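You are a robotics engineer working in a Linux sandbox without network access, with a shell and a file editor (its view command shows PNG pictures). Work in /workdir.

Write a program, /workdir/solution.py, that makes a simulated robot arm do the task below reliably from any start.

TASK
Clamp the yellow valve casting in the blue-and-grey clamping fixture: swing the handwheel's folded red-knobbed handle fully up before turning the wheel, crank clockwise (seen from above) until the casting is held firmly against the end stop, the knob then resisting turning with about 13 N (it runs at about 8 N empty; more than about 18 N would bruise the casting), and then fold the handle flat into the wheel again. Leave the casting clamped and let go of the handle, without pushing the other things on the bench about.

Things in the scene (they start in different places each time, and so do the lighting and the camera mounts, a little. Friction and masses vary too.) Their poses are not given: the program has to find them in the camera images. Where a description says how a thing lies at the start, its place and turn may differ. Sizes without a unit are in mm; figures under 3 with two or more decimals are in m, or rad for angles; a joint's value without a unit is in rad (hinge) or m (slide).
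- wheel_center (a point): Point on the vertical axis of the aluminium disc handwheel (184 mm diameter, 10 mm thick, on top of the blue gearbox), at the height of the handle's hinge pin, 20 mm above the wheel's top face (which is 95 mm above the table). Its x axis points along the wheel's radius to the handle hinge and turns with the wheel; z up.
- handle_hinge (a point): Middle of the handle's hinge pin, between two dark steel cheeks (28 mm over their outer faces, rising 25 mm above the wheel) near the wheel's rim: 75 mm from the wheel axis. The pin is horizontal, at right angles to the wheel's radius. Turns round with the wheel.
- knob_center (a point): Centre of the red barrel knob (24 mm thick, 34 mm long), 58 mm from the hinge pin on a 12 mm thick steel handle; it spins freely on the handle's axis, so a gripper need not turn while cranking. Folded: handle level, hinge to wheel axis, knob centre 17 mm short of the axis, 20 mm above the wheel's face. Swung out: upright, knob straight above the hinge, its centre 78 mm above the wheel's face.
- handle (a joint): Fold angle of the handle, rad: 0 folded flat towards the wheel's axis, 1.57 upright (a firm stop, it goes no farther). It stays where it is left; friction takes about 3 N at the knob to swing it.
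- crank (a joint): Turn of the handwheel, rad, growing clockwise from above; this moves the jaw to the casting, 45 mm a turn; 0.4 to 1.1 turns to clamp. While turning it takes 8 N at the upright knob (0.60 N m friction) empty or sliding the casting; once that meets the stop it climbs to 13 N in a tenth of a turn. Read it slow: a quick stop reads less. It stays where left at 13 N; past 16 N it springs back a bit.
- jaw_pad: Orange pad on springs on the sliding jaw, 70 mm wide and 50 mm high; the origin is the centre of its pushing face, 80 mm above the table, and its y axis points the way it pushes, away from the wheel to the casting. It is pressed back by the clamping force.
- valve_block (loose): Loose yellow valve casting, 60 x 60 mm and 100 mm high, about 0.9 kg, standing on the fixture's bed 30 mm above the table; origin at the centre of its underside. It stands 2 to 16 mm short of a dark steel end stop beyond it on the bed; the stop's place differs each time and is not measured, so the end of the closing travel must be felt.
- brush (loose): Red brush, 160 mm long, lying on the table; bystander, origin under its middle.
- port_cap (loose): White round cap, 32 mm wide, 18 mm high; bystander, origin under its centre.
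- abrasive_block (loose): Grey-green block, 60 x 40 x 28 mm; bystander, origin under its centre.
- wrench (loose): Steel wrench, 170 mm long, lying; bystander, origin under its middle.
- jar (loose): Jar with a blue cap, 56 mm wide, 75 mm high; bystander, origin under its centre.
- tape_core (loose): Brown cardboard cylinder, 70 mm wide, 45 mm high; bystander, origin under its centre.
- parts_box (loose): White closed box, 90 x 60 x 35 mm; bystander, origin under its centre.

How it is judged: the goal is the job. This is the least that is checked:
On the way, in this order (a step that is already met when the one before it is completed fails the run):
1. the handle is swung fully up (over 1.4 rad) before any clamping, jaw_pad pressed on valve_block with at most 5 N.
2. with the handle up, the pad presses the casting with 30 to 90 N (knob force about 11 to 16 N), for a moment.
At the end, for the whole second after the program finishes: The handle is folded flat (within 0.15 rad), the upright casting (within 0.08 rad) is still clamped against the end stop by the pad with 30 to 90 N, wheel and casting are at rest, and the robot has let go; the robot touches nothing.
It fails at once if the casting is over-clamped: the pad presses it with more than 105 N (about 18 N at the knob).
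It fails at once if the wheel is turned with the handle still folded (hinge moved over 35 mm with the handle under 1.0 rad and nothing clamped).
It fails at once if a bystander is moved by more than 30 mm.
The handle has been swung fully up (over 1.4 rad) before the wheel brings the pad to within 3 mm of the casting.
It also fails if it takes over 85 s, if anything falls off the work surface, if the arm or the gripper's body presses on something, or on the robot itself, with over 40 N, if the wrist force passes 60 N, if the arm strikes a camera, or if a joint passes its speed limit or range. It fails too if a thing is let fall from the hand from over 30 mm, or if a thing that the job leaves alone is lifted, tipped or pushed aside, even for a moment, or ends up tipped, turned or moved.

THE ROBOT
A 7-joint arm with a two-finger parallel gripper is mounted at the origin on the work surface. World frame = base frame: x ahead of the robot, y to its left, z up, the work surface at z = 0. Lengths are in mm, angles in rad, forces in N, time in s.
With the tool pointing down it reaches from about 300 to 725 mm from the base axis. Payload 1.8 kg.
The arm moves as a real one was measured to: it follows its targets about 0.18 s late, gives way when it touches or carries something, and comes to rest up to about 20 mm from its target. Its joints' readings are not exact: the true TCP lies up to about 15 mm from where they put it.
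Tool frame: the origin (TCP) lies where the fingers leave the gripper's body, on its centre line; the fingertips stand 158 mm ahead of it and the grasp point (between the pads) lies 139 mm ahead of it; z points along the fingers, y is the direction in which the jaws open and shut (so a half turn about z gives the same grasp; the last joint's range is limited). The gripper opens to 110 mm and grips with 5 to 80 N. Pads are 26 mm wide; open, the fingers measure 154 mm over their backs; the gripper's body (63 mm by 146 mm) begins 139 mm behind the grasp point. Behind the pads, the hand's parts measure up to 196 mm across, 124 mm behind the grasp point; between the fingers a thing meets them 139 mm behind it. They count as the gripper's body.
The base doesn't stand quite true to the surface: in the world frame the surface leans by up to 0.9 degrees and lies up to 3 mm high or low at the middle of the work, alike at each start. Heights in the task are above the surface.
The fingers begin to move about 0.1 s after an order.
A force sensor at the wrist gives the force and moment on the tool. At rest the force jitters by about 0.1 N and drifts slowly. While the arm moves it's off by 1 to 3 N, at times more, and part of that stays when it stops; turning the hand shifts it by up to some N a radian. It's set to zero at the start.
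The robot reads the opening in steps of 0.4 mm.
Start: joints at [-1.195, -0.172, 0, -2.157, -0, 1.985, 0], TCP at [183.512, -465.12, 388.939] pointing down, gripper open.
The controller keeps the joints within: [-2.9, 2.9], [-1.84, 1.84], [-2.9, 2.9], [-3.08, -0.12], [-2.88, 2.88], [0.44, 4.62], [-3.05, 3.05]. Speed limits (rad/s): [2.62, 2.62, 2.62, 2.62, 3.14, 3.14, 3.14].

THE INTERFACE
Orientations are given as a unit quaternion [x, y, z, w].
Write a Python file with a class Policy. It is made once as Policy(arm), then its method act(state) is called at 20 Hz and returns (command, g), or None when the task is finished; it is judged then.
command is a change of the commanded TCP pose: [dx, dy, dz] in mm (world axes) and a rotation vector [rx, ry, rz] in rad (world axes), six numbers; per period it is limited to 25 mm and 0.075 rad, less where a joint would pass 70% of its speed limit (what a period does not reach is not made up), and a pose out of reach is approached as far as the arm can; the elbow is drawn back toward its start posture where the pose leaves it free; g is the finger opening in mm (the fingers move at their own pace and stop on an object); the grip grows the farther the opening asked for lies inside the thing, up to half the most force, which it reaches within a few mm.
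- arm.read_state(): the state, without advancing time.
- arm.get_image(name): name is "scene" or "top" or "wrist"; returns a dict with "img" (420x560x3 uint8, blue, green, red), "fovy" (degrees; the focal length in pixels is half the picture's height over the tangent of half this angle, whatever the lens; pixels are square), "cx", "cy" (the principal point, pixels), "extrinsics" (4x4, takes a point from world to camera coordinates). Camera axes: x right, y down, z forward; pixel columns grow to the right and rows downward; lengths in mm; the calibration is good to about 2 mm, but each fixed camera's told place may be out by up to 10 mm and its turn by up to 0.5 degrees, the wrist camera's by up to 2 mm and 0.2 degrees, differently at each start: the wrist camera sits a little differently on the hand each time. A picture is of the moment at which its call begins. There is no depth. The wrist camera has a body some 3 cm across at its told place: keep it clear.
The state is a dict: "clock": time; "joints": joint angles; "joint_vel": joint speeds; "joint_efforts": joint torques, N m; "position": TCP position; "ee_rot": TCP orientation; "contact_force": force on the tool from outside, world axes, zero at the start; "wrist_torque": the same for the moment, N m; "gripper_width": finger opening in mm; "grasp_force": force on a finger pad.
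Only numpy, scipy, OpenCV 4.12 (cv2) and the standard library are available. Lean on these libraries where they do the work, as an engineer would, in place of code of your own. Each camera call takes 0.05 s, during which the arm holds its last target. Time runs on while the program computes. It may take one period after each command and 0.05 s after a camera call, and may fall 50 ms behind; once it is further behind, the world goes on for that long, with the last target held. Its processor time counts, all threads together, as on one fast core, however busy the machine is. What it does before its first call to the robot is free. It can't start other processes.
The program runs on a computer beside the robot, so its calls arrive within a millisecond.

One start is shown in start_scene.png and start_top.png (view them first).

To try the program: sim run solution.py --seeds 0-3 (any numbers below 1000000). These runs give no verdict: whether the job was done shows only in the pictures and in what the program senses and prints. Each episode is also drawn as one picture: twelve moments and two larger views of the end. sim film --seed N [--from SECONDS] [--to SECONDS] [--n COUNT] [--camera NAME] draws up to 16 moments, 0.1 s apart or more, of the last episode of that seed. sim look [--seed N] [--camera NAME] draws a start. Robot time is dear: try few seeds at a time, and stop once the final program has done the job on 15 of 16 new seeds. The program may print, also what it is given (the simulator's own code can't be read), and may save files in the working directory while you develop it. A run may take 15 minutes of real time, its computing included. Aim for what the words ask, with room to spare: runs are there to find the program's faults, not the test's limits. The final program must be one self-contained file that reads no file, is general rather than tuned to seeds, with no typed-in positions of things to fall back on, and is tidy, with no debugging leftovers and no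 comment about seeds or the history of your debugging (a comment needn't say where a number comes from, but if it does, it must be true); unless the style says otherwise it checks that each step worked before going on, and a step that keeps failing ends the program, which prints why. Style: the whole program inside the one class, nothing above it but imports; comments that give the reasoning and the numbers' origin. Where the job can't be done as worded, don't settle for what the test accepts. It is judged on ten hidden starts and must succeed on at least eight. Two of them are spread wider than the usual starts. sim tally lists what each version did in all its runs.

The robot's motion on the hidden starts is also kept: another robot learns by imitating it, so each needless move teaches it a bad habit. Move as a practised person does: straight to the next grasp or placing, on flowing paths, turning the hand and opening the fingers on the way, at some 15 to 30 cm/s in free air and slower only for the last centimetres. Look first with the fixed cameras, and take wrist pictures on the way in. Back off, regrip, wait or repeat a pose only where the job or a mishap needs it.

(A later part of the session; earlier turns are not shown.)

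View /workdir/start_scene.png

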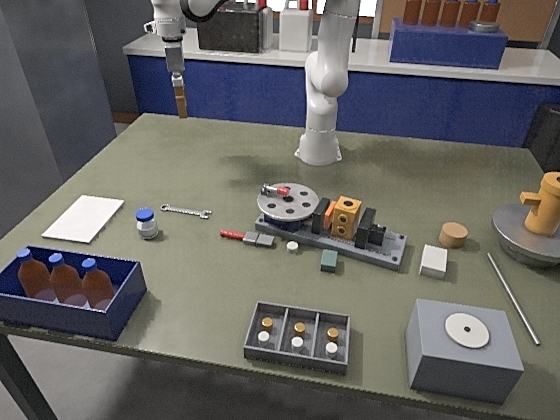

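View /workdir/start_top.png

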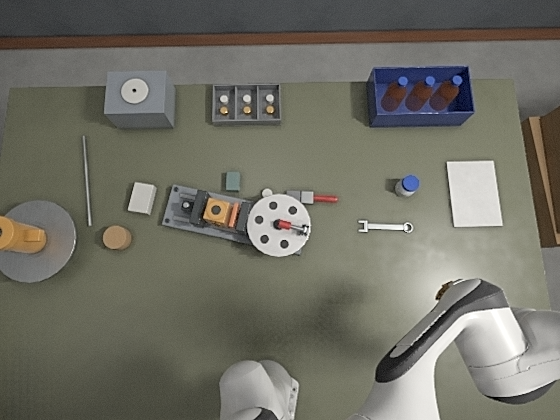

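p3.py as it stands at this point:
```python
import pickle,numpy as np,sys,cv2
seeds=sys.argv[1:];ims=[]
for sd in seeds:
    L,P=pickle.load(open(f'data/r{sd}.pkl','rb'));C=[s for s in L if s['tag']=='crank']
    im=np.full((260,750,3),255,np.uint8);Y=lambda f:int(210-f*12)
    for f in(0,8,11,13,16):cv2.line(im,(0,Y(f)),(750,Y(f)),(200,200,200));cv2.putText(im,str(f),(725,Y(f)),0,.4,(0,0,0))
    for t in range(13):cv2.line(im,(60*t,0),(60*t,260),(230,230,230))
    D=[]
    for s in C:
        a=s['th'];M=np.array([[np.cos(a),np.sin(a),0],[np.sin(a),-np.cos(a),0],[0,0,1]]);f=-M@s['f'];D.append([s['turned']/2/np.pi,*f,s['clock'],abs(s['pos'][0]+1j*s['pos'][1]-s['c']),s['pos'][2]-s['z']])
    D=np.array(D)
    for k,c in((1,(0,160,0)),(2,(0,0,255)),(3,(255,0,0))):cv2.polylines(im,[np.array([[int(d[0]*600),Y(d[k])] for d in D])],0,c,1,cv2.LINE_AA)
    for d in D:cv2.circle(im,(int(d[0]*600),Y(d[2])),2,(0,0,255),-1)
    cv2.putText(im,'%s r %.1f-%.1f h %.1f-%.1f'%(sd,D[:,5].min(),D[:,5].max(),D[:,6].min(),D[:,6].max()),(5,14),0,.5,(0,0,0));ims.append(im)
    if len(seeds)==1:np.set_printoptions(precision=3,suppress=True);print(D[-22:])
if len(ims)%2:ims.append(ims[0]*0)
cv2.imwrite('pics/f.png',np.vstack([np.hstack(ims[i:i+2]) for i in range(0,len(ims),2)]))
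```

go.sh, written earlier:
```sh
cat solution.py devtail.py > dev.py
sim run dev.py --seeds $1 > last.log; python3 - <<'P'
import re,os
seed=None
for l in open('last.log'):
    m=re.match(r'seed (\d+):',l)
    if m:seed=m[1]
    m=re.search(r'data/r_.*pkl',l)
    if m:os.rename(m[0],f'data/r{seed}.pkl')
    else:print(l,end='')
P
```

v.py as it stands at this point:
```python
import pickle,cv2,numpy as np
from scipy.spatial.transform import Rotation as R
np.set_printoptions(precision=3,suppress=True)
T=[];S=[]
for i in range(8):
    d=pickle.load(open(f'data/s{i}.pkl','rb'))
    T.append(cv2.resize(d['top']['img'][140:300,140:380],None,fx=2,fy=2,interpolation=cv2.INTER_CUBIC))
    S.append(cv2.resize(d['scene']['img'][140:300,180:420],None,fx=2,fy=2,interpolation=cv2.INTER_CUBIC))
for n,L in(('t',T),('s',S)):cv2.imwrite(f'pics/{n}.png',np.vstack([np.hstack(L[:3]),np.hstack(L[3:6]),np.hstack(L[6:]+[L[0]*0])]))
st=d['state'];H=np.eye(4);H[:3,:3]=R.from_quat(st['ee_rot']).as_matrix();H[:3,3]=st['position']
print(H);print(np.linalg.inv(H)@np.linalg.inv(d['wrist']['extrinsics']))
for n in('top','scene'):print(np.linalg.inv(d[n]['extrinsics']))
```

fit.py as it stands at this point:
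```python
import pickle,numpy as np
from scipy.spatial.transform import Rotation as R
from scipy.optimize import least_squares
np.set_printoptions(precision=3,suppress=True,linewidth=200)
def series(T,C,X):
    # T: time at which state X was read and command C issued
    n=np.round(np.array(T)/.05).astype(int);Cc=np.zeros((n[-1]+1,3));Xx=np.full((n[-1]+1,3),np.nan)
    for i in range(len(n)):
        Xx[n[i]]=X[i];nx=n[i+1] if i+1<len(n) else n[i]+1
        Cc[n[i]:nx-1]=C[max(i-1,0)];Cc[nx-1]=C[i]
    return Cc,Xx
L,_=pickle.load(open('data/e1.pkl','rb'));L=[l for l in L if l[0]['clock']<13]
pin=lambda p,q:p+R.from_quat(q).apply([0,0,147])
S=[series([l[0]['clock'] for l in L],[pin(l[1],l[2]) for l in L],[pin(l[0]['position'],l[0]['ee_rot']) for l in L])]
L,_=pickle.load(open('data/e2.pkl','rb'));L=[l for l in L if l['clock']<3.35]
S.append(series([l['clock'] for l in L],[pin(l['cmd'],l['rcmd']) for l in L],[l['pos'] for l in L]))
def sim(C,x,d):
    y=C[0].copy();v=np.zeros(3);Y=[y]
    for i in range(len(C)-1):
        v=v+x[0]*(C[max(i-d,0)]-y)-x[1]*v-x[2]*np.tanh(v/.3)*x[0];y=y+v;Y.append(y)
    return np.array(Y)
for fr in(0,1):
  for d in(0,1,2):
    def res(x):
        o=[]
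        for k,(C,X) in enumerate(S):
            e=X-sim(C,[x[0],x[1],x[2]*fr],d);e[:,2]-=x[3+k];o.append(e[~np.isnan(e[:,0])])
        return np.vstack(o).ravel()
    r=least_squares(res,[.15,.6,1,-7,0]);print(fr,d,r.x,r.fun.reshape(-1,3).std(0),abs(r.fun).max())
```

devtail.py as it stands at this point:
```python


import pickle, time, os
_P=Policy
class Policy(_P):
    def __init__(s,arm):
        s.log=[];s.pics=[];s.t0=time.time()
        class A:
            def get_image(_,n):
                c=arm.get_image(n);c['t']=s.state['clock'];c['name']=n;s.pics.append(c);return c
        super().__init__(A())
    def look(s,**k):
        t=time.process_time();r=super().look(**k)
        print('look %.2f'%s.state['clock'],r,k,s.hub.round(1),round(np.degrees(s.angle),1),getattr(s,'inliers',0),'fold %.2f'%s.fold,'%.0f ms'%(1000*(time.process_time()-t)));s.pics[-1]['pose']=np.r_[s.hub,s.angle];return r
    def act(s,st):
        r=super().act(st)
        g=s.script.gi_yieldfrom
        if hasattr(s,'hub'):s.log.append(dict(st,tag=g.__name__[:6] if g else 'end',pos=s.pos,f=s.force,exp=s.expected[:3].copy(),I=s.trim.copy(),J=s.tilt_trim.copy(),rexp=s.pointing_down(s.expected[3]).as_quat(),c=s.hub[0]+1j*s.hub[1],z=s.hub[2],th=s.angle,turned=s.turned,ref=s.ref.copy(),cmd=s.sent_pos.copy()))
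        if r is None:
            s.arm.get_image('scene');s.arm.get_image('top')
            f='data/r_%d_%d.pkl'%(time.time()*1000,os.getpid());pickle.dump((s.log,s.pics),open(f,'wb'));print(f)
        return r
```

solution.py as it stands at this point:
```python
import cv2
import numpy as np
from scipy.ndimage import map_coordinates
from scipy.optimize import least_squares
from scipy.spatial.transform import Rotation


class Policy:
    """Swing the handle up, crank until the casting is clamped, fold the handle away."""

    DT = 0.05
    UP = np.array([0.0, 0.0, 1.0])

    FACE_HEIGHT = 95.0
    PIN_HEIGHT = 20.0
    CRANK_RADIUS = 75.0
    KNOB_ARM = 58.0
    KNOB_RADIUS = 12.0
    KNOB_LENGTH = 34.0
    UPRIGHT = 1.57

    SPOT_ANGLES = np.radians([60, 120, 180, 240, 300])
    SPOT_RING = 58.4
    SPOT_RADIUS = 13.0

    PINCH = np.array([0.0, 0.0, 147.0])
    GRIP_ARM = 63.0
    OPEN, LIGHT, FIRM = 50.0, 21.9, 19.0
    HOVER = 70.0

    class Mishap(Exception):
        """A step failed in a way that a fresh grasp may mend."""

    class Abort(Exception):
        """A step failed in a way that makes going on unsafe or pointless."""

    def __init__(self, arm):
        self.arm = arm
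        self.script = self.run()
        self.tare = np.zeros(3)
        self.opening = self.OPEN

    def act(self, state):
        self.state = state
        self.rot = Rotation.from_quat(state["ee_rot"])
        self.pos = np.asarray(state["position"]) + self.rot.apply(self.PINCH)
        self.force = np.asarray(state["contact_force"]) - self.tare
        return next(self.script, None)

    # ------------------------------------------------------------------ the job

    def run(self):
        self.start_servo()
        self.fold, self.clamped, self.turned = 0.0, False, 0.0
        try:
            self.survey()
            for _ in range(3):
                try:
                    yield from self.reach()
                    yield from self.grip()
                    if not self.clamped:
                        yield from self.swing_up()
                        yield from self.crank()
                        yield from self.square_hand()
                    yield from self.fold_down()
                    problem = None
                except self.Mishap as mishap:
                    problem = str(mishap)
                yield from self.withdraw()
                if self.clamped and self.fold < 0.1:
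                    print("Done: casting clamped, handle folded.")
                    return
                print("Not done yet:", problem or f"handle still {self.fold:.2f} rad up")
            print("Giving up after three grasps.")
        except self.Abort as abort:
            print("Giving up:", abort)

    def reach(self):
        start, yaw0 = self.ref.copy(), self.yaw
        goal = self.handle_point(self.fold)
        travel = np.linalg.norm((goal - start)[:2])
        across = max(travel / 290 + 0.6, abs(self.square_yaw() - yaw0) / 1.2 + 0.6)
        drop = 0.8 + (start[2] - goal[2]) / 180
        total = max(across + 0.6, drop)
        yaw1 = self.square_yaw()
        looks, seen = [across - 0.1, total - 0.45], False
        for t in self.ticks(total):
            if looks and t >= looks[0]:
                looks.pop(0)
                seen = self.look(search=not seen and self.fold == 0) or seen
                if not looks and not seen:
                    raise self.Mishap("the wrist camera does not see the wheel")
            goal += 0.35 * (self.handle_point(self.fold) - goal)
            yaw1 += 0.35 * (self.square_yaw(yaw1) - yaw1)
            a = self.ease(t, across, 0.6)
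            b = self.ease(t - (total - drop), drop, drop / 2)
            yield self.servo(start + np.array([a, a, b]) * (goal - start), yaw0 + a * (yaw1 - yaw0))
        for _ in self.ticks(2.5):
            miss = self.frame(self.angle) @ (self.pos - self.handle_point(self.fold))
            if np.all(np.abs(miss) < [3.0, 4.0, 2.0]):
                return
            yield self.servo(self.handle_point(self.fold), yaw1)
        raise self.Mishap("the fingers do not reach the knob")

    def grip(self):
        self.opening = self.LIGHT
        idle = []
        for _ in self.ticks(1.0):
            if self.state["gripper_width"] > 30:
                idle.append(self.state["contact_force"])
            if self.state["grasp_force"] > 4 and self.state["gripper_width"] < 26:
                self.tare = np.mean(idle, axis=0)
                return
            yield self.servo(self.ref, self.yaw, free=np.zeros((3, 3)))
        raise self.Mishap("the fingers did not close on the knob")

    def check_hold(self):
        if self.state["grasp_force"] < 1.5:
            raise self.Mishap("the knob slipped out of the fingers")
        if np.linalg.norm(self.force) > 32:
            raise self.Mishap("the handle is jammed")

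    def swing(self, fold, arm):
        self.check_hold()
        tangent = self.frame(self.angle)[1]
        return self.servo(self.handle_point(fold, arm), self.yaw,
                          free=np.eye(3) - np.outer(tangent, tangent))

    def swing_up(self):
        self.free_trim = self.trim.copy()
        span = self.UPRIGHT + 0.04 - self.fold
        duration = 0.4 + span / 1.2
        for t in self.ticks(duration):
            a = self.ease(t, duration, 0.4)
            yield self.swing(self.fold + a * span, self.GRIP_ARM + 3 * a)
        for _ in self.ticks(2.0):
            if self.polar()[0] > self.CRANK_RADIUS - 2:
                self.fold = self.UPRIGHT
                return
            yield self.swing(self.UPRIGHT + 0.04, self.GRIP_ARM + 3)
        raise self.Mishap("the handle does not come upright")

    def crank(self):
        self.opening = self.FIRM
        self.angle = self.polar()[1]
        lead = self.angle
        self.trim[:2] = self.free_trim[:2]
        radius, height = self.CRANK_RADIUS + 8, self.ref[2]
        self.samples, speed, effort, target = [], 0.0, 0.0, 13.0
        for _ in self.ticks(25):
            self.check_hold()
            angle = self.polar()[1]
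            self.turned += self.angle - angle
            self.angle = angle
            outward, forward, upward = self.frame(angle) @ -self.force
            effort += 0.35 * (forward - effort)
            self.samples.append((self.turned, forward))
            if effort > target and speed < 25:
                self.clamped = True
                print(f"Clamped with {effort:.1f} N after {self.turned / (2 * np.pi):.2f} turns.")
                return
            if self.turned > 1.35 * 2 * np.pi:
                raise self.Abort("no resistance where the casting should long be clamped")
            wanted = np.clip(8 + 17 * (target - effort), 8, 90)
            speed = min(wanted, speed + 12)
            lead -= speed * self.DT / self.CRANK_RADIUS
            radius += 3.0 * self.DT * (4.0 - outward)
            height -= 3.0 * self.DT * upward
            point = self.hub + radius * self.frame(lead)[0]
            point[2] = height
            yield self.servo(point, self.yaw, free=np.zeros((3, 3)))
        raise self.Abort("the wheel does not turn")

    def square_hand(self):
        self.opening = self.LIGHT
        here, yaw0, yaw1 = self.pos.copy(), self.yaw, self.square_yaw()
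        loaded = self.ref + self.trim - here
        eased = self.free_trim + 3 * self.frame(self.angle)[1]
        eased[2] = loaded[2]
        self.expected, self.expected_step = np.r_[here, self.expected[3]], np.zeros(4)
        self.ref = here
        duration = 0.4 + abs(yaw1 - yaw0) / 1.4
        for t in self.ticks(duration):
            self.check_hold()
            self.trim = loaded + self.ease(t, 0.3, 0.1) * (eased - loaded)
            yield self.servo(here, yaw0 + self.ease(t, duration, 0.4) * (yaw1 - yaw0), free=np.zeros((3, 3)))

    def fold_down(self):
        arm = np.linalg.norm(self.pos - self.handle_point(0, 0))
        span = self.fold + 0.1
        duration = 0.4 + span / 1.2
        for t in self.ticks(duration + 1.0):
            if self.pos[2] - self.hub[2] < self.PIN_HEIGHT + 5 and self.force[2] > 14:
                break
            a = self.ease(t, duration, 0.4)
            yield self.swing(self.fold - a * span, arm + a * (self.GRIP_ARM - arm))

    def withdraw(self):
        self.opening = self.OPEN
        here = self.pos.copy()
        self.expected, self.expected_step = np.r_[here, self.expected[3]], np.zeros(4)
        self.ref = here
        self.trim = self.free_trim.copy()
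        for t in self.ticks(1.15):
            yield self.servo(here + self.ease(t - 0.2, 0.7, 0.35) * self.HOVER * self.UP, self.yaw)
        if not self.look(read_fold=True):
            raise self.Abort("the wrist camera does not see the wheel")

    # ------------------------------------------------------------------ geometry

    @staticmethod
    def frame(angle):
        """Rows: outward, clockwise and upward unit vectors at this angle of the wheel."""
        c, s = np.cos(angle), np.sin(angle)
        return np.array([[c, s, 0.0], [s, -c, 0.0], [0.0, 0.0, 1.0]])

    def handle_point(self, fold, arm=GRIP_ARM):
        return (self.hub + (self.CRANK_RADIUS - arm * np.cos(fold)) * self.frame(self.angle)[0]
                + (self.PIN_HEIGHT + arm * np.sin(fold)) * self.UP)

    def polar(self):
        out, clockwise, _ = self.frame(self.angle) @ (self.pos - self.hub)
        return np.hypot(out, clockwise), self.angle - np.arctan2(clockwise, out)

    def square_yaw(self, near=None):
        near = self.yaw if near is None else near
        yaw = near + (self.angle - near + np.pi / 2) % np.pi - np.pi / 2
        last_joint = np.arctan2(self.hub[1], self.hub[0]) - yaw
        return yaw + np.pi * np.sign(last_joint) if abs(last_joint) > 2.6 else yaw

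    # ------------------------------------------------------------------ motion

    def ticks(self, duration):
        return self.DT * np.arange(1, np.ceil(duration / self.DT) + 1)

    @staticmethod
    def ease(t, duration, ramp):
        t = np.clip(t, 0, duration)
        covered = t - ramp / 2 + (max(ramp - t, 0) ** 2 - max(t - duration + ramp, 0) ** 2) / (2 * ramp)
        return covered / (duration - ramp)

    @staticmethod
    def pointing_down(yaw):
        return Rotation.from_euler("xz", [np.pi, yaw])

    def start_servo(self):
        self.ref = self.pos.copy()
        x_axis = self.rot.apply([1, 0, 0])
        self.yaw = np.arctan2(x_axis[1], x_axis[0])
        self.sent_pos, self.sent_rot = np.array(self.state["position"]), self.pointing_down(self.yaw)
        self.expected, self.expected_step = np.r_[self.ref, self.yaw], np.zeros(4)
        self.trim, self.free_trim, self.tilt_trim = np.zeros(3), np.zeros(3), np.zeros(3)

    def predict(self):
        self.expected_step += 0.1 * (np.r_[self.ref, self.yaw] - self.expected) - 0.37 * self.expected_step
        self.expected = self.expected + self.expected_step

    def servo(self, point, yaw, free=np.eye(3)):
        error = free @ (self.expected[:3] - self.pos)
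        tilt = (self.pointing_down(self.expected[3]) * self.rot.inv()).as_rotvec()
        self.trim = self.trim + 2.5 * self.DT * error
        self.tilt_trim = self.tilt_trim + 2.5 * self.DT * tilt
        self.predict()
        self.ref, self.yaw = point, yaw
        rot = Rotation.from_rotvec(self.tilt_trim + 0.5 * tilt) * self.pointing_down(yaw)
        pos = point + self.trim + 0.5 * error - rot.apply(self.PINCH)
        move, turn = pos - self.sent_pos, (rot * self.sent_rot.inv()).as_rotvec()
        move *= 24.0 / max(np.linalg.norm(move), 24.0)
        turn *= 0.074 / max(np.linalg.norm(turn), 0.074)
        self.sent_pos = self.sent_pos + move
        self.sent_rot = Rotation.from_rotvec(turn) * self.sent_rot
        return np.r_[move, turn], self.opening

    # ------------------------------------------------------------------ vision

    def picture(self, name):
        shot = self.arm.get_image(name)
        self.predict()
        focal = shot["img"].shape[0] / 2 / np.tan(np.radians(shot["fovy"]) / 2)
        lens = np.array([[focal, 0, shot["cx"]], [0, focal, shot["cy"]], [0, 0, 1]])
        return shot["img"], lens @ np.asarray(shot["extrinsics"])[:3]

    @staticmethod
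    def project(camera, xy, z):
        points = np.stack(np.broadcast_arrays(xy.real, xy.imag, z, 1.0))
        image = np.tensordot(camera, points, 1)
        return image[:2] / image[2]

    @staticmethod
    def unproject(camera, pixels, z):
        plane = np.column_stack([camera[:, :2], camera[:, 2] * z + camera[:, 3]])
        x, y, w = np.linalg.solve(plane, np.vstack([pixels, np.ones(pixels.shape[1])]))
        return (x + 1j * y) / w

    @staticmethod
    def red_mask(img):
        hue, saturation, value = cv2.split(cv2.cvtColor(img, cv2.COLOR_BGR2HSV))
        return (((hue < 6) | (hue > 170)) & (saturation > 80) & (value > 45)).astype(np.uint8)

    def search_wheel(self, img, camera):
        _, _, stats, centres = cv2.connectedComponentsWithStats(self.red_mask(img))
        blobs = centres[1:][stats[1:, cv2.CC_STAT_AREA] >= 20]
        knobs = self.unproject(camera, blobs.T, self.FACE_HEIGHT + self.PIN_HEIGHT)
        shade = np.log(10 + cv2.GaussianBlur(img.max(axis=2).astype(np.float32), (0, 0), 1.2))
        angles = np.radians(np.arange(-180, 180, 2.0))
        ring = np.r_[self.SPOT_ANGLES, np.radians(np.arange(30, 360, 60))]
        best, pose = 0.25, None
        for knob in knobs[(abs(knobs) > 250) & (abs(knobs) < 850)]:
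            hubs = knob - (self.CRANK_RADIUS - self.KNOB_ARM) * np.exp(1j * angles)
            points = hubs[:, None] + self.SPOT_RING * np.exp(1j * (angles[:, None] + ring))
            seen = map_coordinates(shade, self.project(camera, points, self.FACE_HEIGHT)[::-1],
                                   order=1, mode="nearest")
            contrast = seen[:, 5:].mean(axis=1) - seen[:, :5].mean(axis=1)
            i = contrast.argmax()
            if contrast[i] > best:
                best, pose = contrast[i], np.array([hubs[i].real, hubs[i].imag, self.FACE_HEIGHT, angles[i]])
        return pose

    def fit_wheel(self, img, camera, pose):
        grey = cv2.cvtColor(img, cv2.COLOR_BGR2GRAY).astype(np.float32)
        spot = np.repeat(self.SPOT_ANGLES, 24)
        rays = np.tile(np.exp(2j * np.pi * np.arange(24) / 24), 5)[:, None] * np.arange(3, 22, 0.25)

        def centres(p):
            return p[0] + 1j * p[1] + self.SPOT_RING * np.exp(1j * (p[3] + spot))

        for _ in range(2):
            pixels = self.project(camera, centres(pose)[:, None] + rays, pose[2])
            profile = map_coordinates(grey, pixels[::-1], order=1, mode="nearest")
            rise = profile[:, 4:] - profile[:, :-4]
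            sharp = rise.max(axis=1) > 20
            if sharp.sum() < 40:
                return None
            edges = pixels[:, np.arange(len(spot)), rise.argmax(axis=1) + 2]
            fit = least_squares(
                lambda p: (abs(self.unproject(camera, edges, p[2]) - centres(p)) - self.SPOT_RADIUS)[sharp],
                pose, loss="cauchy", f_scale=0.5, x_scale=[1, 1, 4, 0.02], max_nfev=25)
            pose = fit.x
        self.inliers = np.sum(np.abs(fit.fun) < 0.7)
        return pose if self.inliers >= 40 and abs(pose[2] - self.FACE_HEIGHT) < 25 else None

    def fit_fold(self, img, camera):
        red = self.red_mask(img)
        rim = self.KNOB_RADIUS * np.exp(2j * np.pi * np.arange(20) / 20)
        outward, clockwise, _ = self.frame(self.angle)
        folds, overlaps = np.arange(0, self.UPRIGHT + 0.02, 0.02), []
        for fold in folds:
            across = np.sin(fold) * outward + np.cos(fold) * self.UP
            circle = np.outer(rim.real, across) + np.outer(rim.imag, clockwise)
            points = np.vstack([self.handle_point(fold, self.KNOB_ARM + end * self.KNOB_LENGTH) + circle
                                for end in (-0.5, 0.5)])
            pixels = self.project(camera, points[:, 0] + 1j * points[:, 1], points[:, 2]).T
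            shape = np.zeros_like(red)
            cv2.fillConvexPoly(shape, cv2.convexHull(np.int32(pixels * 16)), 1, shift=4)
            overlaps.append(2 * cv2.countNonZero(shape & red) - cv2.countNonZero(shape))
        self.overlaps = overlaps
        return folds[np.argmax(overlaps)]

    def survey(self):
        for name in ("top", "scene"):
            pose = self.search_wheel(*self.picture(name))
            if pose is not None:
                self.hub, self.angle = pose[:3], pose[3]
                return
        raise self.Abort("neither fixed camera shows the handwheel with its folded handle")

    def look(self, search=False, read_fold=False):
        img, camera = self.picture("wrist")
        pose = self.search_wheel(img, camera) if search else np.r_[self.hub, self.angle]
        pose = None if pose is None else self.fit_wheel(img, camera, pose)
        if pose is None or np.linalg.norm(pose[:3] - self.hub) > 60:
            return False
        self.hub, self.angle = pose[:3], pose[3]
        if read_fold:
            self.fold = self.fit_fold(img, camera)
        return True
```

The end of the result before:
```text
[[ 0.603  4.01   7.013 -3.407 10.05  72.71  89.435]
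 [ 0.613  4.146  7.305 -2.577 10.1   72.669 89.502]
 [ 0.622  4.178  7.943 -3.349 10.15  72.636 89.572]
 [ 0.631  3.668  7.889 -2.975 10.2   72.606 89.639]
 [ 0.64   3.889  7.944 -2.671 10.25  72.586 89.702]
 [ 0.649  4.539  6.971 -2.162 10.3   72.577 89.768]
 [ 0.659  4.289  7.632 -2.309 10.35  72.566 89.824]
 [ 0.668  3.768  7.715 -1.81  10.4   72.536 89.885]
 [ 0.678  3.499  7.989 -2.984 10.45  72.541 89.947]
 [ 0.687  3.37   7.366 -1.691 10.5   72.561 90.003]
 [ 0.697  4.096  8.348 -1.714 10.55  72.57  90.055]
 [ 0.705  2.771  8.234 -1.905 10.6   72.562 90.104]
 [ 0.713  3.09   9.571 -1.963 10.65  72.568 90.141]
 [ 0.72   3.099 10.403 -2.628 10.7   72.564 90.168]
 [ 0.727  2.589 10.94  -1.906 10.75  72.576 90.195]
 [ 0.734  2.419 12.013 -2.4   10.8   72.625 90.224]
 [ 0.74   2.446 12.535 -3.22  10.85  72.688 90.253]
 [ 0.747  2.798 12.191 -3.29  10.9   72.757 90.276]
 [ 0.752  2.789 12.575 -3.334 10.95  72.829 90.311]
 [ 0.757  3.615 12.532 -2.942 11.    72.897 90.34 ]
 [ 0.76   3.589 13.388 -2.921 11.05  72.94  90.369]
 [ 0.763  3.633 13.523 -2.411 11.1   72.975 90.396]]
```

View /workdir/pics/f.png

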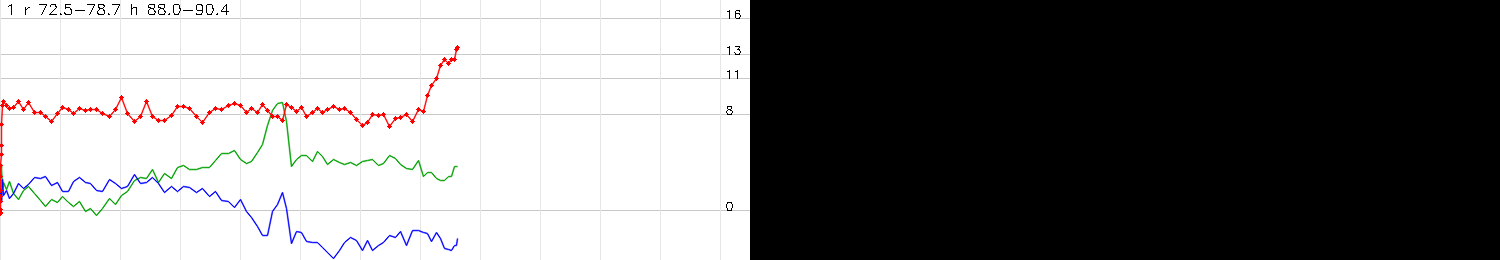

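```bash
cd /workdir; cat solution.py devtail.py - > exp3.py <<'E'
_Q=Policy
class Policy(_Q):
    def crank(s):
        yield from super().crank()
        w=s.ref-s.hub;lead=np.arctan2(w[1],w[0]);rad=np.hypot(w[0],w[1]);h=s.ref[2];e=13;mode=0
        for i in range(400):
            a=s.polar()[1];s.turned+=s.angle-a;s.angle=a
            o,f,u=s.frame(a)@-s.force;e+=.2*(f-e)
            if mode==0 and i>20:mode=1
            if mode==1 and e>15.5:mode=2
            if mode==2 and e<-7.5:break
            lead-=[0,10,-20][mode]*.05/75;rad+=.15*(4-o);h-=.15*u
            p=s.hub+rad*s.frame(lead)[0];p[2]=h
            yield s.servo(p,s.yaw,free=np.zeros((3,3)))
        raise s.Abort('exp')
E
sim run exp3.py --seeds 2 | tee last.log; mv $(grep -o 'data/r_.*pkl' last.log) data/r2x.pkl; python3 p3.py 2x >/dev/null; python3 - <<'E'
import pickle,numpy as np
L,P=pickle.load(open('/workdir/data/r2x.pkl','rb'));C=[s for s in L if s['tag']=='crank']
D=np.array([[s['clock'],s['turned']/2/np.pi,-(np.sin(s['th'])*s['f'][0]-np.cos(s['th'])*s['f'][1])] for s in C])
i=np.argmax(D[:,2]>11)
np.set_printoptions(precision=3,suppress=True)
print(D[i-10:i+12]);E=D[i+12:];print(E[:len(E)//6*6].reshape(-1,6,3).mean(1))
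E
```

```text
seed 2: ran (23.05 s)
  peaks (forces smoothed over 0.04 s; joint_speed as a share of its limit): {'wrist_N': 16.11, 'joint_speed': 0.2}
  printed:
    look 2.20 True {'search': True} [ 560.9 -183.3   95. ] -29.8 87 fold 0.00 37 ms
    look 2.50 True {'search': False} [ 560.6 -182.8   95.6] -30.0 87 fold 0.00 19 ms
    Clamped with 13.1 N after 0.97 turns.
    Giving up: exp
    data/r_1799215662557_5020.pkl
seed 2 drawn, picture: /workdir/pics/film_12_2.png
1 run
[[10.5    0.872  8.321]
 [10.55   0.882  8.3  ]
 [10.6    0.892  8.218]
 [10.65   0.902  8.426]
 [10.7    0.912  9.637]
 [10.75   0.92   9.451]
 [10.8    0.926  9.602]
 [10.85   0.933  9.861]
 [10.9    0.938 10.572]
 [10.95   0.943 10.97 ]
 [11.     0.948 11.481]
 [11.05   0.951 12.295]
 [11.1    0.955 12.403]
 [11.15   0.958 13.065]
 [11.2    0.96  13.147]
 [11.25   0.963 13.015]
 [11.3    0.965 13.326]
 [11.35   0.966 13.094]
 [11.4    0.967 13.226]
 [11.45   0.968 13.332]
 [11.5    0.968 13.25 ]
 [11.55   0.968 13.394]]
[[11.725  0.968 13.295]
 [12.025  0.968 13.327]
 [12.325  0.968 13.102]
 [12.625  0.968 13.16 ]
 [12.925  0.97  13.697]
 [13.225  0.973 13.985]
 [13.525  0.976 14.068]
 [13.825  0.979 14.505]
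 [14.125  0.982 14.835]
 [14.425  0.985 15.132]
 [14.725  0.988 15.431]
 [15.025  0.991 15.632]
 [15.325  0.993 15.593]
 [15.625  0.992 14.725]
 [15.925  0.992 13.006]
 [16.225  0.991 10.935]
 [16.525  0.99   8.816]
 [16.825  0.99   6.63 ]
 [17.125  0.989  4.635]
 [17.425  0.988  2.688]
 [17.725  0.988  0.669]
 [18.025  0.986 -0.524]
 [18.325  0.979 -0.785]
 [18.625  0.972 -1.462]
 [18.925  0.965 -1.961]
 [19.225  0.957 -2.837]
 [19.525  0.951 -3.376]
 [19.825  0.944 -3.956]
 [20.125  0.936 -4.56 ]
 [20.425  0.928 -5.253]
 [20.725  0.92  -5.693]
 [21.025  0.911 -6.446]
 [21.325  0.903 -7.071]]
```

```bash
cd /workdir; cat > solution.py <<'E'
import cv2
import numpy as np
from scipy.ndimage import map_coordinates
from scipy.optimize import least_squares
from scipy.spatial.transform import Rotation


class Policy:
    """Swing the handle up, crank until the casting is clamped, fold the handle away.

    One grasp does it all, with the tool pointing down. The pads take the knob by its sides,
    parallel to the hinge pin: held lightly, the knob pivots between them as the handle swings;
    held firmly, it cranks the wheel. The steps are generators that yield one command a period.
    Lengths are in mm, angles in rad, forces in N.
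    """

    DT = 0.05
    UP = np.array([0.0, 0.0, 1.0])
    HELD = np.zeros((3, 3))  # for servo(): no direction is free to be corrected

    # The handwheel, from the task's description.
    FACE_HEIGHT = 95.0   # wheel's face above the table
    PIN_HEIGHT = 20.0    # hinge pin above the face
    CRANK_RADIUS = 75.0  # hinge pin from the wheel's axis
    KNOB_ARM = 58.0      # knob's centre from the pin
    KNOB_RADIUS = 12.0
    KNOB_LENGTH = 34.0
    UPRIGHT = 1.57
    # The 30 to 90 N wanted at the pad are 11 to 16 N at the knob, so 13 N and a little more
    # leaves the same room on both sides.
    CLAMP_FORCE = 13.2

    # Five dark spots on the wheel's face, measured in wrist pictures. Angles count from the
    # handle, which takes the sixth place of the ring.
    SPOT_ANGLES = np.radians([60, 120, 180, 240, 300])
    SPOT_RING = 58.4
    SPOT_RADIUS = 13.0

    # The point that is steered, in the tool frame. It lies 11 mm behind the fingertips, so on
    # the folded knob's axis it leaves them 9 mm clear of the wheel.
    PINCH = np.array([0.0, 0.0, 147.0])
    # It goes a little beyond the knob's centre: a shorter line of contact pivots more easily.
    GRIP_ARM = 62.0
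    # Openings for the 24 mm knob: 13 mm clear each side; about 8 N and 40 N (measured).
    OPEN, LIGHT, FIRM = 50.0, 21.8, 19.0

    class Mishap(Exception):
        """A step failed in a way that a fresh grasp may mend."""

    class Abort(Exception):
        """A step failed in a way that makes going on unsafe or pointless."""

    def __init__(self, arm):
        self.arm = arm
        self.script = self.run()
        self.opening = self.OPEN
        self.tare = np.zeros(3)  # force reading with empty fingers
        self.pos = None          # measured pinch point
        self.hub = None          # centre of the wheel's face
        self.angle = 0.0         # direction from the hub to the hinge, anticlockwise from x
        self.fold = 0.0          # the handle's fold angle
        self.turned = 0.0        # how far the wheel has been cranked
        self.clamped = False

    def act(self, state):
        self.state = state
        self.rot = Rotation.from_quat(state["ee_rot"])
        pos = np.asarray(state["position"]) + self.rot.apply(self.PINCH)
        self.velocity = np.zeros(3) if self.pos is None else (pos - self.pos) / self.DT
        self.pos = pos
        self.push = self.tare - np.asarray(state["contact_force"])  # force of the hand on the knob
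        return next(self.script, None)

    # ---------------------------------------------------------------- the job

    def run(self):
        """Do the steps in order. After a mishap let go, look, and go on from what is seen."""
        self.start_servo()
        try:
            self.survey()
            for _ in range(3):
                try:
                    yield from self.reach()
                    yield from self.grip()
                    if not self.clamped:
                        yield from self.swing_up()
                        yield from self.crank()
                        yield from self.square_hand()
                    yield from self.fold_down()
                except self.Mishap as mishap:
                    print("Mishap:", mishap)
                yield from self.withdraw()
                if self.clamped and self.fold < 0.09:  # well within the 0.15 rad allowed
                    print("Done: casting clamped, handle folded flat.")
                    return
                print(f"Not done yet: clamped {self.clamped}, handle at {self.fold:.2f} rad.")
            print("Giving up: three grasps did not finish the job.")
        except self.Abort as abort:
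            print("Giving up:", abort)

    def reach(self):
        """Go to the knob in one sweep that bends into a vertical descent, looking on the way."""
        start, yaw0 = self.ref.copy(), self.yaw
        goal, yaw1 = self.handle_point(self.fold), self.square_yaw()
        side = yaw1 - self.angle
        # At most 280 mm/s and 1.2 rad/s. The sweep ends 0.7 s before the descent does, while
        # the fingertips are still above the handle and the casting.
        sweep = 0.6 + max(np.linalg.norm((goal - start)[:2]) / 280, abs(yaw1 - yaw0) / 1.2)
        drop = 0.8 + abs(start[2] - goal[2]) / 180
        total = max(sweep + 0.7, drop)
        # The fixed cameras and the joint readings together can be out by 25 mm. The wrist
        # camera moves with the fingers, so it tells where the knob is for them: first as the
        # wheel comes into view, then again from close by. A regrasp has just had its look.
        seen = self.wheel_seen
        looks = [] if seen else [sweep - 0.3, sweep - 0.05, sweep + 0.2]
        began = self.time
        while self.time - began < total:
            if looks and self.time - began >= looks[0]:
                looks.pop(0)
                if self.look(search=not seen):
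                    seen, looks = True, looks[-1:]
                elif not (seen or looks):
                    raise self.Mishap("the wrist camera does not see the wheel")
            goal += 0.25 * (self.handle_point(self.fold) - goal)  # blend corrections in
            yaw1 += 0.25 * (self.angle + side - yaw1)
            t = self.time - began + self.DT
            a, b = self.ease(t, sweep, 0.6), self.ease(t - total + drop, drop, drop / 2)
            yield self.servo(start + np.array([a, a, b]) * (goal - start), yaw0 + a * (yaw1 - yaw0))
        goal = self.handle_point(self.fold)
        for _ in self.ticks(3.0):
            miss = self.frame(self.angle) @ (self.pos - goal)
            if np.all(np.abs(miss) < [4.5, 4.0, 2.0]):
                return
            yield self.servo(goal, yaw1)
        raise self.Mishap("the fingers do not get to the knob")

    def grip(self):
        """Close lightly. The force sensor is zeroed while the pads are still on their way."""
        self.opening = self.LIGHT
        self.free_trim, self.free_tilt_trim = self.trim, self.tilt_trim
        idle = [self.state["contact_force"]]
        for _ in self.ticks(1.0):
            yield self.servo(self.ref, self.yaw, free=self.HELD)
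            if self.state["gripper_width"] > 32:
                idle.append(self.state["contact_force"])
            elif self.state["gripper_width"] < 26 and self.state["grasp_force"] > 3:
                self.tare = np.mean(idle, axis=0)
                return
        raise self.Mishap("the fingers did not close on the knob")

    def check_hold(self):
        if self.state["grasp_force"] < 1.0:
            raise self.Mishap("the knob slipped out of the fingers")
        if np.linalg.norm(self.push) > 30:  # twice what any step needs, half the wrist's limit
            raise self.Mishap("the handle is jammed")

    def swing(self, fold, arm):
        """One period on the handle's arc. Along the pin nothing is corrected: that would only
        turn the wheel."""
        self.check_hold()
        pin = self.frame(self.angle)[1]
        return self.servo(self.handle_point(fold, arm), self.yaw, free=np.eye(3) - np.outer(pin, pin))

    def swing_up(self):
        """Swing the handle out until it stands still against its stop."""
        # Aimed past upright, so that the soft arm leans on the stop. The pads creep towards
        # the knob's end as it pivots, so the arc is let widen by 4 mm.
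        span = self.UPRIGHT + 0.15 - self.fold
        duration = 0.4 + span / 1.2
        outward = self.frame(self.angle)[0]
        for t in self.ticks(duration + 2.0):
            a = self.ease(t, duration, 0.4)
            yield self.swing(self.fold + a * span, self.GRIP_ARM + 4 * a)
            # Swinging takes 3 N, so a standstill under 5 N out here is the stop.
            if (self.polar()[0] > self.CRANK_RADIUS - 8 and self.push @ outward > 5
                    and self.velocity @ outward < 8):
                self.fold = self.UPRIGHT
                return
        raise self.Mishap("the handle does not come upright")

    def crank(self):
        """Turn clockwise until the knob resists with the clamping force.

        The arm gives way by some 1.5 mm per N (measured), so the target is led ahead of the knob
        like a spring. The hand does not turn, which keeps the force sensor's zero.
        """
        self.opening = self.FIRM
        radius, self.angle = self.polar()
        # The arm's present preload carries over, as offsets in the wheel's turning frame.
        lean, lead, lift = self.frame(self.angle) @ (self.ref + self.trim - self.free_trim - self.pos)
        radius, height = radius + lean, self.pos[2] + lift
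        self.trim = self.free_trim
        speed = effort = 0.0
        for _ in self.ticks(20.0):
            self.check_hold()
            step = self.angle - self.polar()[1]
            self.angle -= step
            self.turned += step
            frame = self.frame(self.angle)
            outward, forward, upward = frame @ self.push
            effort += 0.35 * (forward - effort)  # evens out about 1 N of jitter in motion
            if effort > self.CLAMP_FORCE and speed < 25:
                turns = self.turned / (2 * np.pi)
                if turns < 0.15:  # clamping takes 0.4 to 1.1 turns
                    raise self.Mishap("the wheel resists before the jaw can be at the casting")
                self.clamped = True
                print(f"Clamped with {effort:.1f} N at the knob after {turns:.2f} turns.")
                return
            if self.turned > 1.5 * 2 * np.pi:
                raise self.Abort("no resistance, though the casting should long be clamped")
            # The force climbs by 1 N in about 6 mm at the end (measured). Slowing from 100 mm/s
            # in step with it means the last reading is taken at a creep, with little overrun.
            speed = min(speed + 15, np.clip(8 + 17 * (self.CLAMP_FORCE - effort), 8, 100))
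            lead += speed * self.DT - step * self.CRANK_RADIUS
            # 3 N inward would fold the handle: keep 5 N outward on it, and none up or down.
            radius += 3.0 * self.DT * (5.0 - outward)
            height -= 3.0 * self.DT * upward
            point = self.hub + np.array([radius, lead, height - self.hub[2]]) @ frame
            yield self.servo(point, self.yaw, free=self.HELD)
        raise self.Abort("the wheel does not turn")

    def square_hand(self):
        """Ease off, and turn the hand on the free-spinning knob until it is square to the pin."""
        self.opening = self.LIGHT
        yaw0, yaw1 = self.yaw, self.square_yaw()
        loaded, loaded_tilt = self.ref + self.trim - self.pos, self.tilt_trim
        # 3 N backwards would undo the clamped wheel, so a slight forward lean stays on.
        eased = self.free_trim + 3.0 * self.frame(self.angle)[1]
        self.anchor()
        duration = 0.4 + max(abs(yaw1 - yaw0) / 1.3, 0.3)
        for t in self.ticks(duration):
            self.check_hold()
            if t < 0.45:
                a = self.ease(t, 0.4, 0.1)
                self.trim = loaded + a * (eased - loaded)
                self.tilt_trim = loaded_tilt + a * (self.free_tilt_trim - loaded_tilt)
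            yaw = yaw0 + self.ease(t, duration, 0.35) * (yaw1 - yaw0)
            yield self.servo(self.ref, yaw, free=self.HELD)

    def fold_down(self):
        """Swing the handle in and down until it is felt to lie on its rest."""
        arm = np.linalg.norm(self.pos - self.handle_point(0.0, 0.0))
        span = self.fold + 0.12  # aimed past flat, by less than the fingertips' clearance
        duration = 0.4 + max(span / 1.2, 0.4)
        for t in self.ticks(duration + 1.5):
            a = self.ease(t, duration, 0.4)
            yield self.swing(self.fold - a * span, arm)
            # Pivoting takes about 4 N. Turning the hand does not shift the vertical reading.
            low = self.pos[2] - self.hub[2] < self.PIN_HEIGHT + 8
            if low and self.push[2] < -8 and self.velocity[2] > -8:
                return

    def withdraw(self):
        """Let go, rise clear, and see how the wheel and the handle were left."""
        self.opening = self.OPEN
        self.anchor()
        self.trim, self.tilt_trim = self.free_trim, self.free_tilt_trim
        start = self.ref
        for t in self.ticks(1.1):  # the pads need 0.2 s to come off the knob
            yield self.servo(start + 70.0 * self.ease(t - 0.2, 0.7, 0.35) * self.UP, self.yaw)
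        if not (self.look(read_fold=True) or self.look(search=True, read_fold=True)):
            raise self.Abort("the wrist camera does not see the wheel")

    # ---------------------------------------------------------------- geometry

    @staticmethod
    def frame(angle):
        """Rows: the outward, clockwise and upward unit vectors at this angle of the wheel."""
        c, s = np.cos(angle), np.sin(angle)
        return np.array([[c, s, 0.0], [s, -c, 0.0], [0.0, 0.0, 1.0]])

    def handle_point(self, fold, arm=GRIP_ARM):
        """The point of the handle's axis that lies `arm` from the pin, at this fold angle."""
        local = [self.CRANK_RADIUS - arm * np.cos(fold), 0.0, self.PIN_HEIGHT + arm * np.sin(fold)]
        return self.hub + np.array(local) @ self.frame(self.angle)

    def polar(self):
        """Radius and angle of the pinch point about the wheel's axis (no jump at a full turn)."""
        outward, clockwise, _ = self.frame(self.angle) @ (self.pos - self.hub)
        return np.hypot(outward, clockwise), self.angle - np.arctan2(clockwise, outward)

    def square_yaw(self):
        """The nearest hand yaw at which the jaws close along the pin and the last joint, which
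        ends at 3.05 rad, has room."""
        yaw = self.yaw + (self.angle - self.yaw + np.pi / 2) % np.pi - np.pi / 2
        last_joint = np.arctan2(self.hub[1], self.hub[0]) - yaw
        return yaw + np.pi * np.sign(last_joint) if abs(last_joint) > 2.6 else yaw

    # ---------------------------------------------------------------- motion

    def ticks(self, duration):
        return self.DT * np.arange(1, np.ceil(duration / self.DT) + 1)

    @staticmethod
    def ease(t, duration, ramp):
        """Share of a move done at time t: speed up for `ramp`, cruise, slow down for `ramp`."""
        t = np.clip(t, 0, duration)
        rounding = max(ramp - t, 0) ** 2 - max(t - duration + ramp, 0) ** 2
        return (t - ramp / 2 + rounding / (2 * ramp)) / (duration - ramp)

    @staticmethod
    def pointing_down(yaw):
        return Rotation.from_euler("xz", [np.pi, yaw])

    def start_servo(self):
        x_axis = self.rot.apply([1, 0, 0])
        self.time = 0.0
        self.ref, self.yaw = self.pos, np.arctan2(x_axis[1], x_axis[0])  # the wanted pose
        self.expected, self.expected_step = np.r_[self.ref, self.yaw], np.zeros(4)
        self.sent_pos, self.sent_rot = np.array(self.state["position"]), self.pointing_down(self.yaw)
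        # Offsets that make up for sag, friction and load, and their values without a load.
        self.trim = self.tilt_trim = self.free_trim = self.free_tilt_trim = np.zeros(3)

    def anchor(self):
        """Take the place where the fingers are as the place wanted."""
        self.ref = self.pos
        self.expected[:3], self.expected_step[:3] = self.pos, 0.0

    def predict(self):
        """Advance by a period the pose that a lagging but otherwise true arm would have
        (a second-order lag fitted to logged free moves)."""
        self.time += self.DT
        pull = np.r_[self.ref, self.yaw] - self.expected
        self.expected_step += 0.10 * pull - 0.37 * self.expected_step
        self.expected = self.expected + self.expected_step

    def servo(self, point, yaw, free=np.eye(3)):
        """The command that takes the pinch point to `point` with the tool pointing down.

        A PI loop removes what the arm's lag does not explain. `free` projects on the directions
        in which it may do so; in the others it would only fight the mechanism.
        """
        error = free @ (self.expected[:3] - self.pos)
        tilt = (self.pointing_down(self.expected[3]) * self.rot.inv()).as_rotvec()
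        self.trim = self.trim + 2.5 * self.DT * error
        self.tilt_trim = self.tilt_trim + 2.5 * self.DT * tilt
        self.predict()
        self.ref, self.yaw = point, yaw
        rot = Rotation.from_rotvec(self.tilt_trim + 0.4 * tilt) * self.pointing_down(yaw)
        pos = point + self.trim + 0.4 * error - rot.apply(self.PINCH)
        # Stay inside the 25 mm and 0.075 rad of a period, so that the sum sent stays known.
        move, turn = pos - self.sent_pos, (rot * self.sent_rot.inv()).as_rotvec()
        move *= 24.0 / max(np.linalg.norm(move), 24.0)
        turn *= 0.074 / max(np.linalg.norm(turn), 0.074)
        self.sent_pos = self.sent_pos + move
        self.sent_rot = Rotation.from_rotvec(turn) * self.sent_rot
        return np.r_[move, turn], self.opening

    # ---------------------------------------------------------------- vision
    # Level positions are complex numbers x + iy; a wheel pose is [x, y, z, angle].

    def survey(self):
        """Find the wheel roughly with a fixed camera."""
        self.wheel_seen = False  # by the wrist camera
        for name in ("top", "scene"):
            pose = self.search_wheel(*self.picture(name))
            if pose is not None:
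                self.hub, self.angle = pose[:3], pose[3]
                return
        raise self.Abort("neither fixed camera shows the handwheel with its folded handle")

    def look(self, search=False, read_fold=False):
        """Correct the wheel's pose from a wrist picture; False if the picture does not allow it."""
        img, camera = self.picture("wrist")
        pose = self.search_wheel(img, camera) if search else np.r_[self.hub, self.angle]
        if pose is not None:
            pose = self.fit_wheel(img, camera, pose)
        if pose is None:
            return False
        turn = (pose[3] - self.angle + np.pi) % (2 * np.pi) - np.pi
        if np.linalg.norm(pose[:3] - self.hub) > 60 or abs(turn) > 0.5:  # the spots repeat at 1.05
            return False
        self.hub, self.angle, self.wheel_seen = pose[:3], self.angle + turn, True
        if read_fold:
            self.fold = self.fit_fold(img, camera)
        return True

    def picture(self, name):
        """An image and its 3x4 projection matrix."""
        shot = self.arm.get_image(name)
        self.predict()  # the call takes a period
        focal = shot["img"].shape[0] / 2 / np.tan(np.radians(shot["fovy"]) / 2)
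        lens = np.array([[focal, 0, shot["cx"]], [0, focal, shot["cy"]], [0, 0, 1]])
        return shot["img"], lens @ np.asarray(shot["extrinsics"])[:3]

    @staticmethod
    def project(camera, xy, z):
        image = np.tensordot(camera, np.stack(np.broadcast_arrays(xy.real, xy.imag, z, 1.0)), 1)
        return image[:2] / image[2]

    @staticmethod
    def unproject(camera, pixels, z):
        plane = np.column_stack([camera[:, :2], camera[:, 2] * z + camera[:, 3]])
        x, y, w = np.linalg.solve(plane, np.vstack([pixels, np.ones(pixels.shape[1])]))
        return (x + 1j * y) / w

    @staticmethod
    def red_mask(img):
        """Red, but not the orange of the pad, the casting and the fingers."""
        hue, saturation, value = cv2.split(cv2.cvtColor(img, cv2.COLOR_BGR2HSV))
        return (((hue < 6) | (hue > 170)) & (saturation > 80) & (value > 45)).astype(np.uint8)

    def search_wheel(self, img, camera):
        """Try each red blob as the folded knob, in each direction of the handle, and keep the
        pose at which the five spots are darkest against the metal between them."""
        _, _, stats, centres = cv2.connectedComponentsWithStats(self.red_mask(img))
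        blobs = centres[1:][stats[1:, cv2.CC_STAT_AREA] >= 15]
        knobs = self.unproject(camera, blobs.T, self.FACE_HEIGHT + self.PIN_HEIGHT)
        # In the logarithm, contrast does not depend on how bright the light is.
        shade = np.log(10 + cv2.GaussianBlur(img.max(axis=2).astype(np.float32), (0, 0), 1.2))
        angles = np.radians(np.arange(-180, 180, 2.0))
        ring = np.r_[self.SPOT_ANGLES, np.radians(np.arange(30, 360, 60))]
        best, pose = 0.25, None
        for knob in knobs[(abs(knobs) > 250) & (abs(knobs) < 850)]:  # about the arm's reach
            hubs = knob - (self.CRANK_RADIUS - self.KNOB_ARM) * np.exp(1j * angles)
            points = hubs[:, None] + self.SPOT_RING * np.exp(1j * (angles[:, None] + ring))
            pixels = self.project(camera, points, self.FACE_HEIGHT)
            shades = map_coordinates(shade, pixels[::-1], order=1, mode="nearest")
            contrast = shades[:, 5:].mean(axis=1) - shades[:, :5].mean(axis=1)
            i = contrast.argmax()
            if contrast[i] > best:
                best = contrast[i]
                pose = np.array([hubs[i].real, hubs[i].imag, self.FACE_HEIGHT, angles[i]])
        return pose

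    def fit_wheel(self, img, camera, pose):
        """Fit the pose to the spots' edges, found on 24 rays out of each. The ring's known size
        gives the height; the robust loss drops edges that belong to the fingers."""
        grey = cv2.cvtColor(img, cv2.COLOR_BGR2GRAY).astype(np.float32)
        spot = np.repeat(self.SPOT_ANGLES, 24)
        rays = np.outer(np.tile(np.exp(2j * np.pi * np.arange(24) / 24), 5), np.arange(3, 22, 0.25))

        def centres(p):
            return p[0] + 1j * p[1] + self.SPOT_RING * np.exp(1j * (p[3] + spot))

        def misfit(p, edges, sharp):
            return abs(self.unproject(camera, edges, p[2]) - centres(p))[sharp] - self.SPOT_RADIUS

        for _ in range(2):
            pixels = self.project(camera, centres(pose)[:, None] + rays, pose[2])
            profile = map_coordinates(grey, pixels[::-1], order=1, mode="nearest")
            rise = profile[:, 4:] - profile[:, :-4]
            sharp = rise.max(axis=1) > 20
            if sharp.sum() < 40:
                return None
            edges = pixels[:, np.arange(len(spot)), rise.argmax(axis=1) + 2]
            fit = least_squares(misfit, pose, args=(edges, sharp), loss="cauchy", f_scale=0.5,
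                                x_scale=[1, 1, 4, 0.02], max_nfev=25)
            pose = fit.x
        # 40 edge points within a pixel take at least two spots, which fixes all four unknowns.
        return pose if np.sum(np.abs(fit.fun) < 0.7) >= 40 else None

    def fit_fold(self, img, camera):
        """The fold angle at which the knob's outline best covers the red in the picture."""
        red = self.red_mask(img)
        outward, clockwise, _ = self.frame(self.angle)
        rim = self.KNOB_RADIUS * np.exp(2j * np.pi * np.arange(20) / 20)
        folds, scores = np.arange(0, self.UPRIGHT, 0.02), []
        for fold in folds:
            across = np.sin(fold) * outward + np.cos(fold) * self.UP
            circle = np.outer(rim.real, across) + np.outer(rim.imag, clockwise)
            points = np.vstack([self.handle_point(fold, self.KNOB_ARM + end * self.KNOB_LENGTH) + circle
                                for end in (-0.5, 0.5)])
            pixels = self.project(camera, points[:, 0] + 1j * points[:, 1], points[:, 2]).T
            outline = np.zeros_like(red)
            cv2.fillConvexPoly(outline, cv2.convexHull(np.int32(pixels * 16)), 1, shift=4)
            scores.append(2 * cv2.countNonZero(outline & red) - cv2.countNonZero(outline))
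        if max(scores) <= 0:  # less than half of any outline is red
            raise self.Abort("the wrist camera does not see the knob")
        return folds[np.argmax(scores)]
E
sed -i "s/f=s.force/f=-s.push/; s/getattr(s,'inliers',0),//; s/if hasattr(s,'hub'):/if s.hub is not None:/" devtail.py
cat > off.py <<'E'
import pickle,numpy as np,glob
from solution import Policy
np.set_printoptions(precision=1,suppress=True)
class A:
    def get_image(s,n):return s.d[n]
a=A();p=Policy(a);p.predict=lambda:0
for i in range(8):
    a.d=pickle.load(open(f'data/s{i}.pkl','rb'))
    print(i,[None if (q:=p.search_wheel(*p.picture(n))) is None else q*[1,1,1,57.3] for n in('top','scene')])
L,P=pickle.load(open('data/e2.pkl','rb'))
for c in P[1:]:
    a.d={'wrist':c};p.hub=np.array([579.2,-124.6,98]);p.angle=-.58
    try:print(c['t'],p.look(read_fold=True),p.hub,p.fold)
    except Exception as e:print(e)
E
python3 off.py; bash go.sh 0,3,4,6 || true
```

```text
0 [array([482.7, -69.3,  95. ,  10. ]), None]
1 [array([ 568.3, -101.5,   95. ,  -34. ]), array([ 584. , -113.7,   95. ,  -34. ])]
2 [array([ 569.4, -171.3,   95. ,  -28. ]), array([ 562.4, -161.1,   95. ,  -28. ])]
3 [array([ 603.6, -164.1,   95. ,  -42. ]), array([ 603.1, -156.3,   95. ,  -40. ])]
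4 [array([ 518.6, -125.5,   95. ,  -80. ]), None]
5 [array([ 503.3, -118.6,   95. ,  -24. ]), array([ 498.2, -124.8,   95. ,  -22. ])]
6 [array([ 435.2, -197.3,   95. ,  -84. ]), array([ 446.8, -195.9,   95. ,  -88. ])]
7 [array([578.4, -66.6,  95. , -22. ]), array([565. , -58.5,  95. , -22. ])]
2.25 True [ 579.5 -124.9   98.1] 0.0
3.7 True [ 578.8 -123.1   97.5] 0.0
7.85 True [ 578.9 -123.1   98.7] 0.26
8.65 True [ 578.9 -123.5   99.3] 0.26
9.45 True [ 578.7 -124.2   98.8] 0.58
10.25 True [ 578.8 -125.1   98.9] 0.88
11.05 False [ 579.2 -124.6   98. ] 0.88
11.6 False [ 579.2 -124.6   98. ] 0.88
12.45 True [ 576.6 -122.8   92.2] 1.54
seed 0: ran (20.25 s)
  peaks (forces smoothed over 0.04 s; joint_speed as a share of its limit): {'wrist_N': 15.05, 'joint_speed': 0.33}
  printed:
    look 2.20 True {'search': True} [476.1 -79.2  96.3] 6.9 fold 0.00 38 ms
    look 2.70 True {'search': False} [476.5 -78.   96.7] 6.8 fold 0.00 18 ms
    Clamped with 13.5 N at the knob after 1.07 turns.
    look 15.45 True {'read_fold': True} [477.4 -77.   97. ] -377.5 fold 0.12 38 ms
    Not done yet: clamped True, handle at 0.12 rad.
    look 18.80 True {'read_fold': True} [477.4 -77.4  97. ] -377.5 fold 0.06 32 ms
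    Done: casting clamped, handle folded flat.
seed 3: ran (16.35 s)
  peaks (forces smoothed over 0.04 s; joint_speed as a share of its limit): {'wrist_N': 14.51, 'joint_speed': 0.4}
  printed:
    look 2.25 True {'search': True} [ 604.4 -170.8   97. ] -40.7 fold 0.00 41 ms
    look 2.75 True {'search': False} [ 604.5 -169.3   97.6] -40.7 fold 0.00 15 ms
    Clamped with 13.3 N at the knob after 0.78 turns.
    look 14.90 True {'read_fold': True} [ 603.  -171.3   98.4] -319.3 fold 0.04 36 ms
    Done: casting clamped, handle folded flat.
seed 4: ran (16.25 s)
  peaks (forces smoothed over 0.04 s; joint_speed as a share of its limit): {'wrist_N': 14.32, 'joint_speed': 0.41}
  printed:
    look 2.05 True {'search': True} [ 530.3 -139.    95. ] -79.7 fold 0.00 38 ms
    look 2.55 True {'search': False} [ 531.1 -137.4   95.1] -79.7 fold 0.00 19 ms
    Clamped with 13.2 N at the knob after 0.77 turns.
    look 14.80 True {'read_fold': True} [ 529.3 -137.6   94.8] -355.6 fold 0.00 33 ms
    Done: casting clamped, handle folded flat.
seed 6: ran (22.8 s)
  peaks (forces smoothed over 0.04 s; joint_speed as a share of its limit): {'wrist_N': 15.55, 'joint_speed': 0.41}
  printed:
    look 1.65 True {'search': True} [ 437.7 -204.7   96.1] -87.5 fold 0.00 33 ms
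    look 2.15 True {'search': False} [ 438.7 -203.4   96.8] -87.4 fold 0.00 20 ms
    Clamped with 13.3 N at the knob after 0.75 turns.
    look 14.60 True {'read_fold': True} [ 437.2 -204.7   96.3] -351.9 fold 0.10 38 ms
    Not done yet: clamped True, handle at 0.10 rad.
    look 18.00 True {'read_fold': True} [ 437.  -204.8   96.2] -352.0 fold 0.14 36 ms
    Not done yet: clamped True, handle at 0.14 rad.
    look 21.35 True {'read_fold': True} [ 437.  -204.9   96.6] -352.0 fold 0.12 25 ms
    Not done yet: clamped True, handle at 0.12 rad.
    Giving up: three grasps did not finish the job.
seed 0 drawn, picture: /workdir/pics/film_16_0.png
seed 3 drawn, picture: /workdir/pics/film_16_3.png
seed 4 drawn, picture: /workdir/pics/film_16_4.png
seed 6 drawn, picture: /workdir/pics/film_16_6.png
4 run
```

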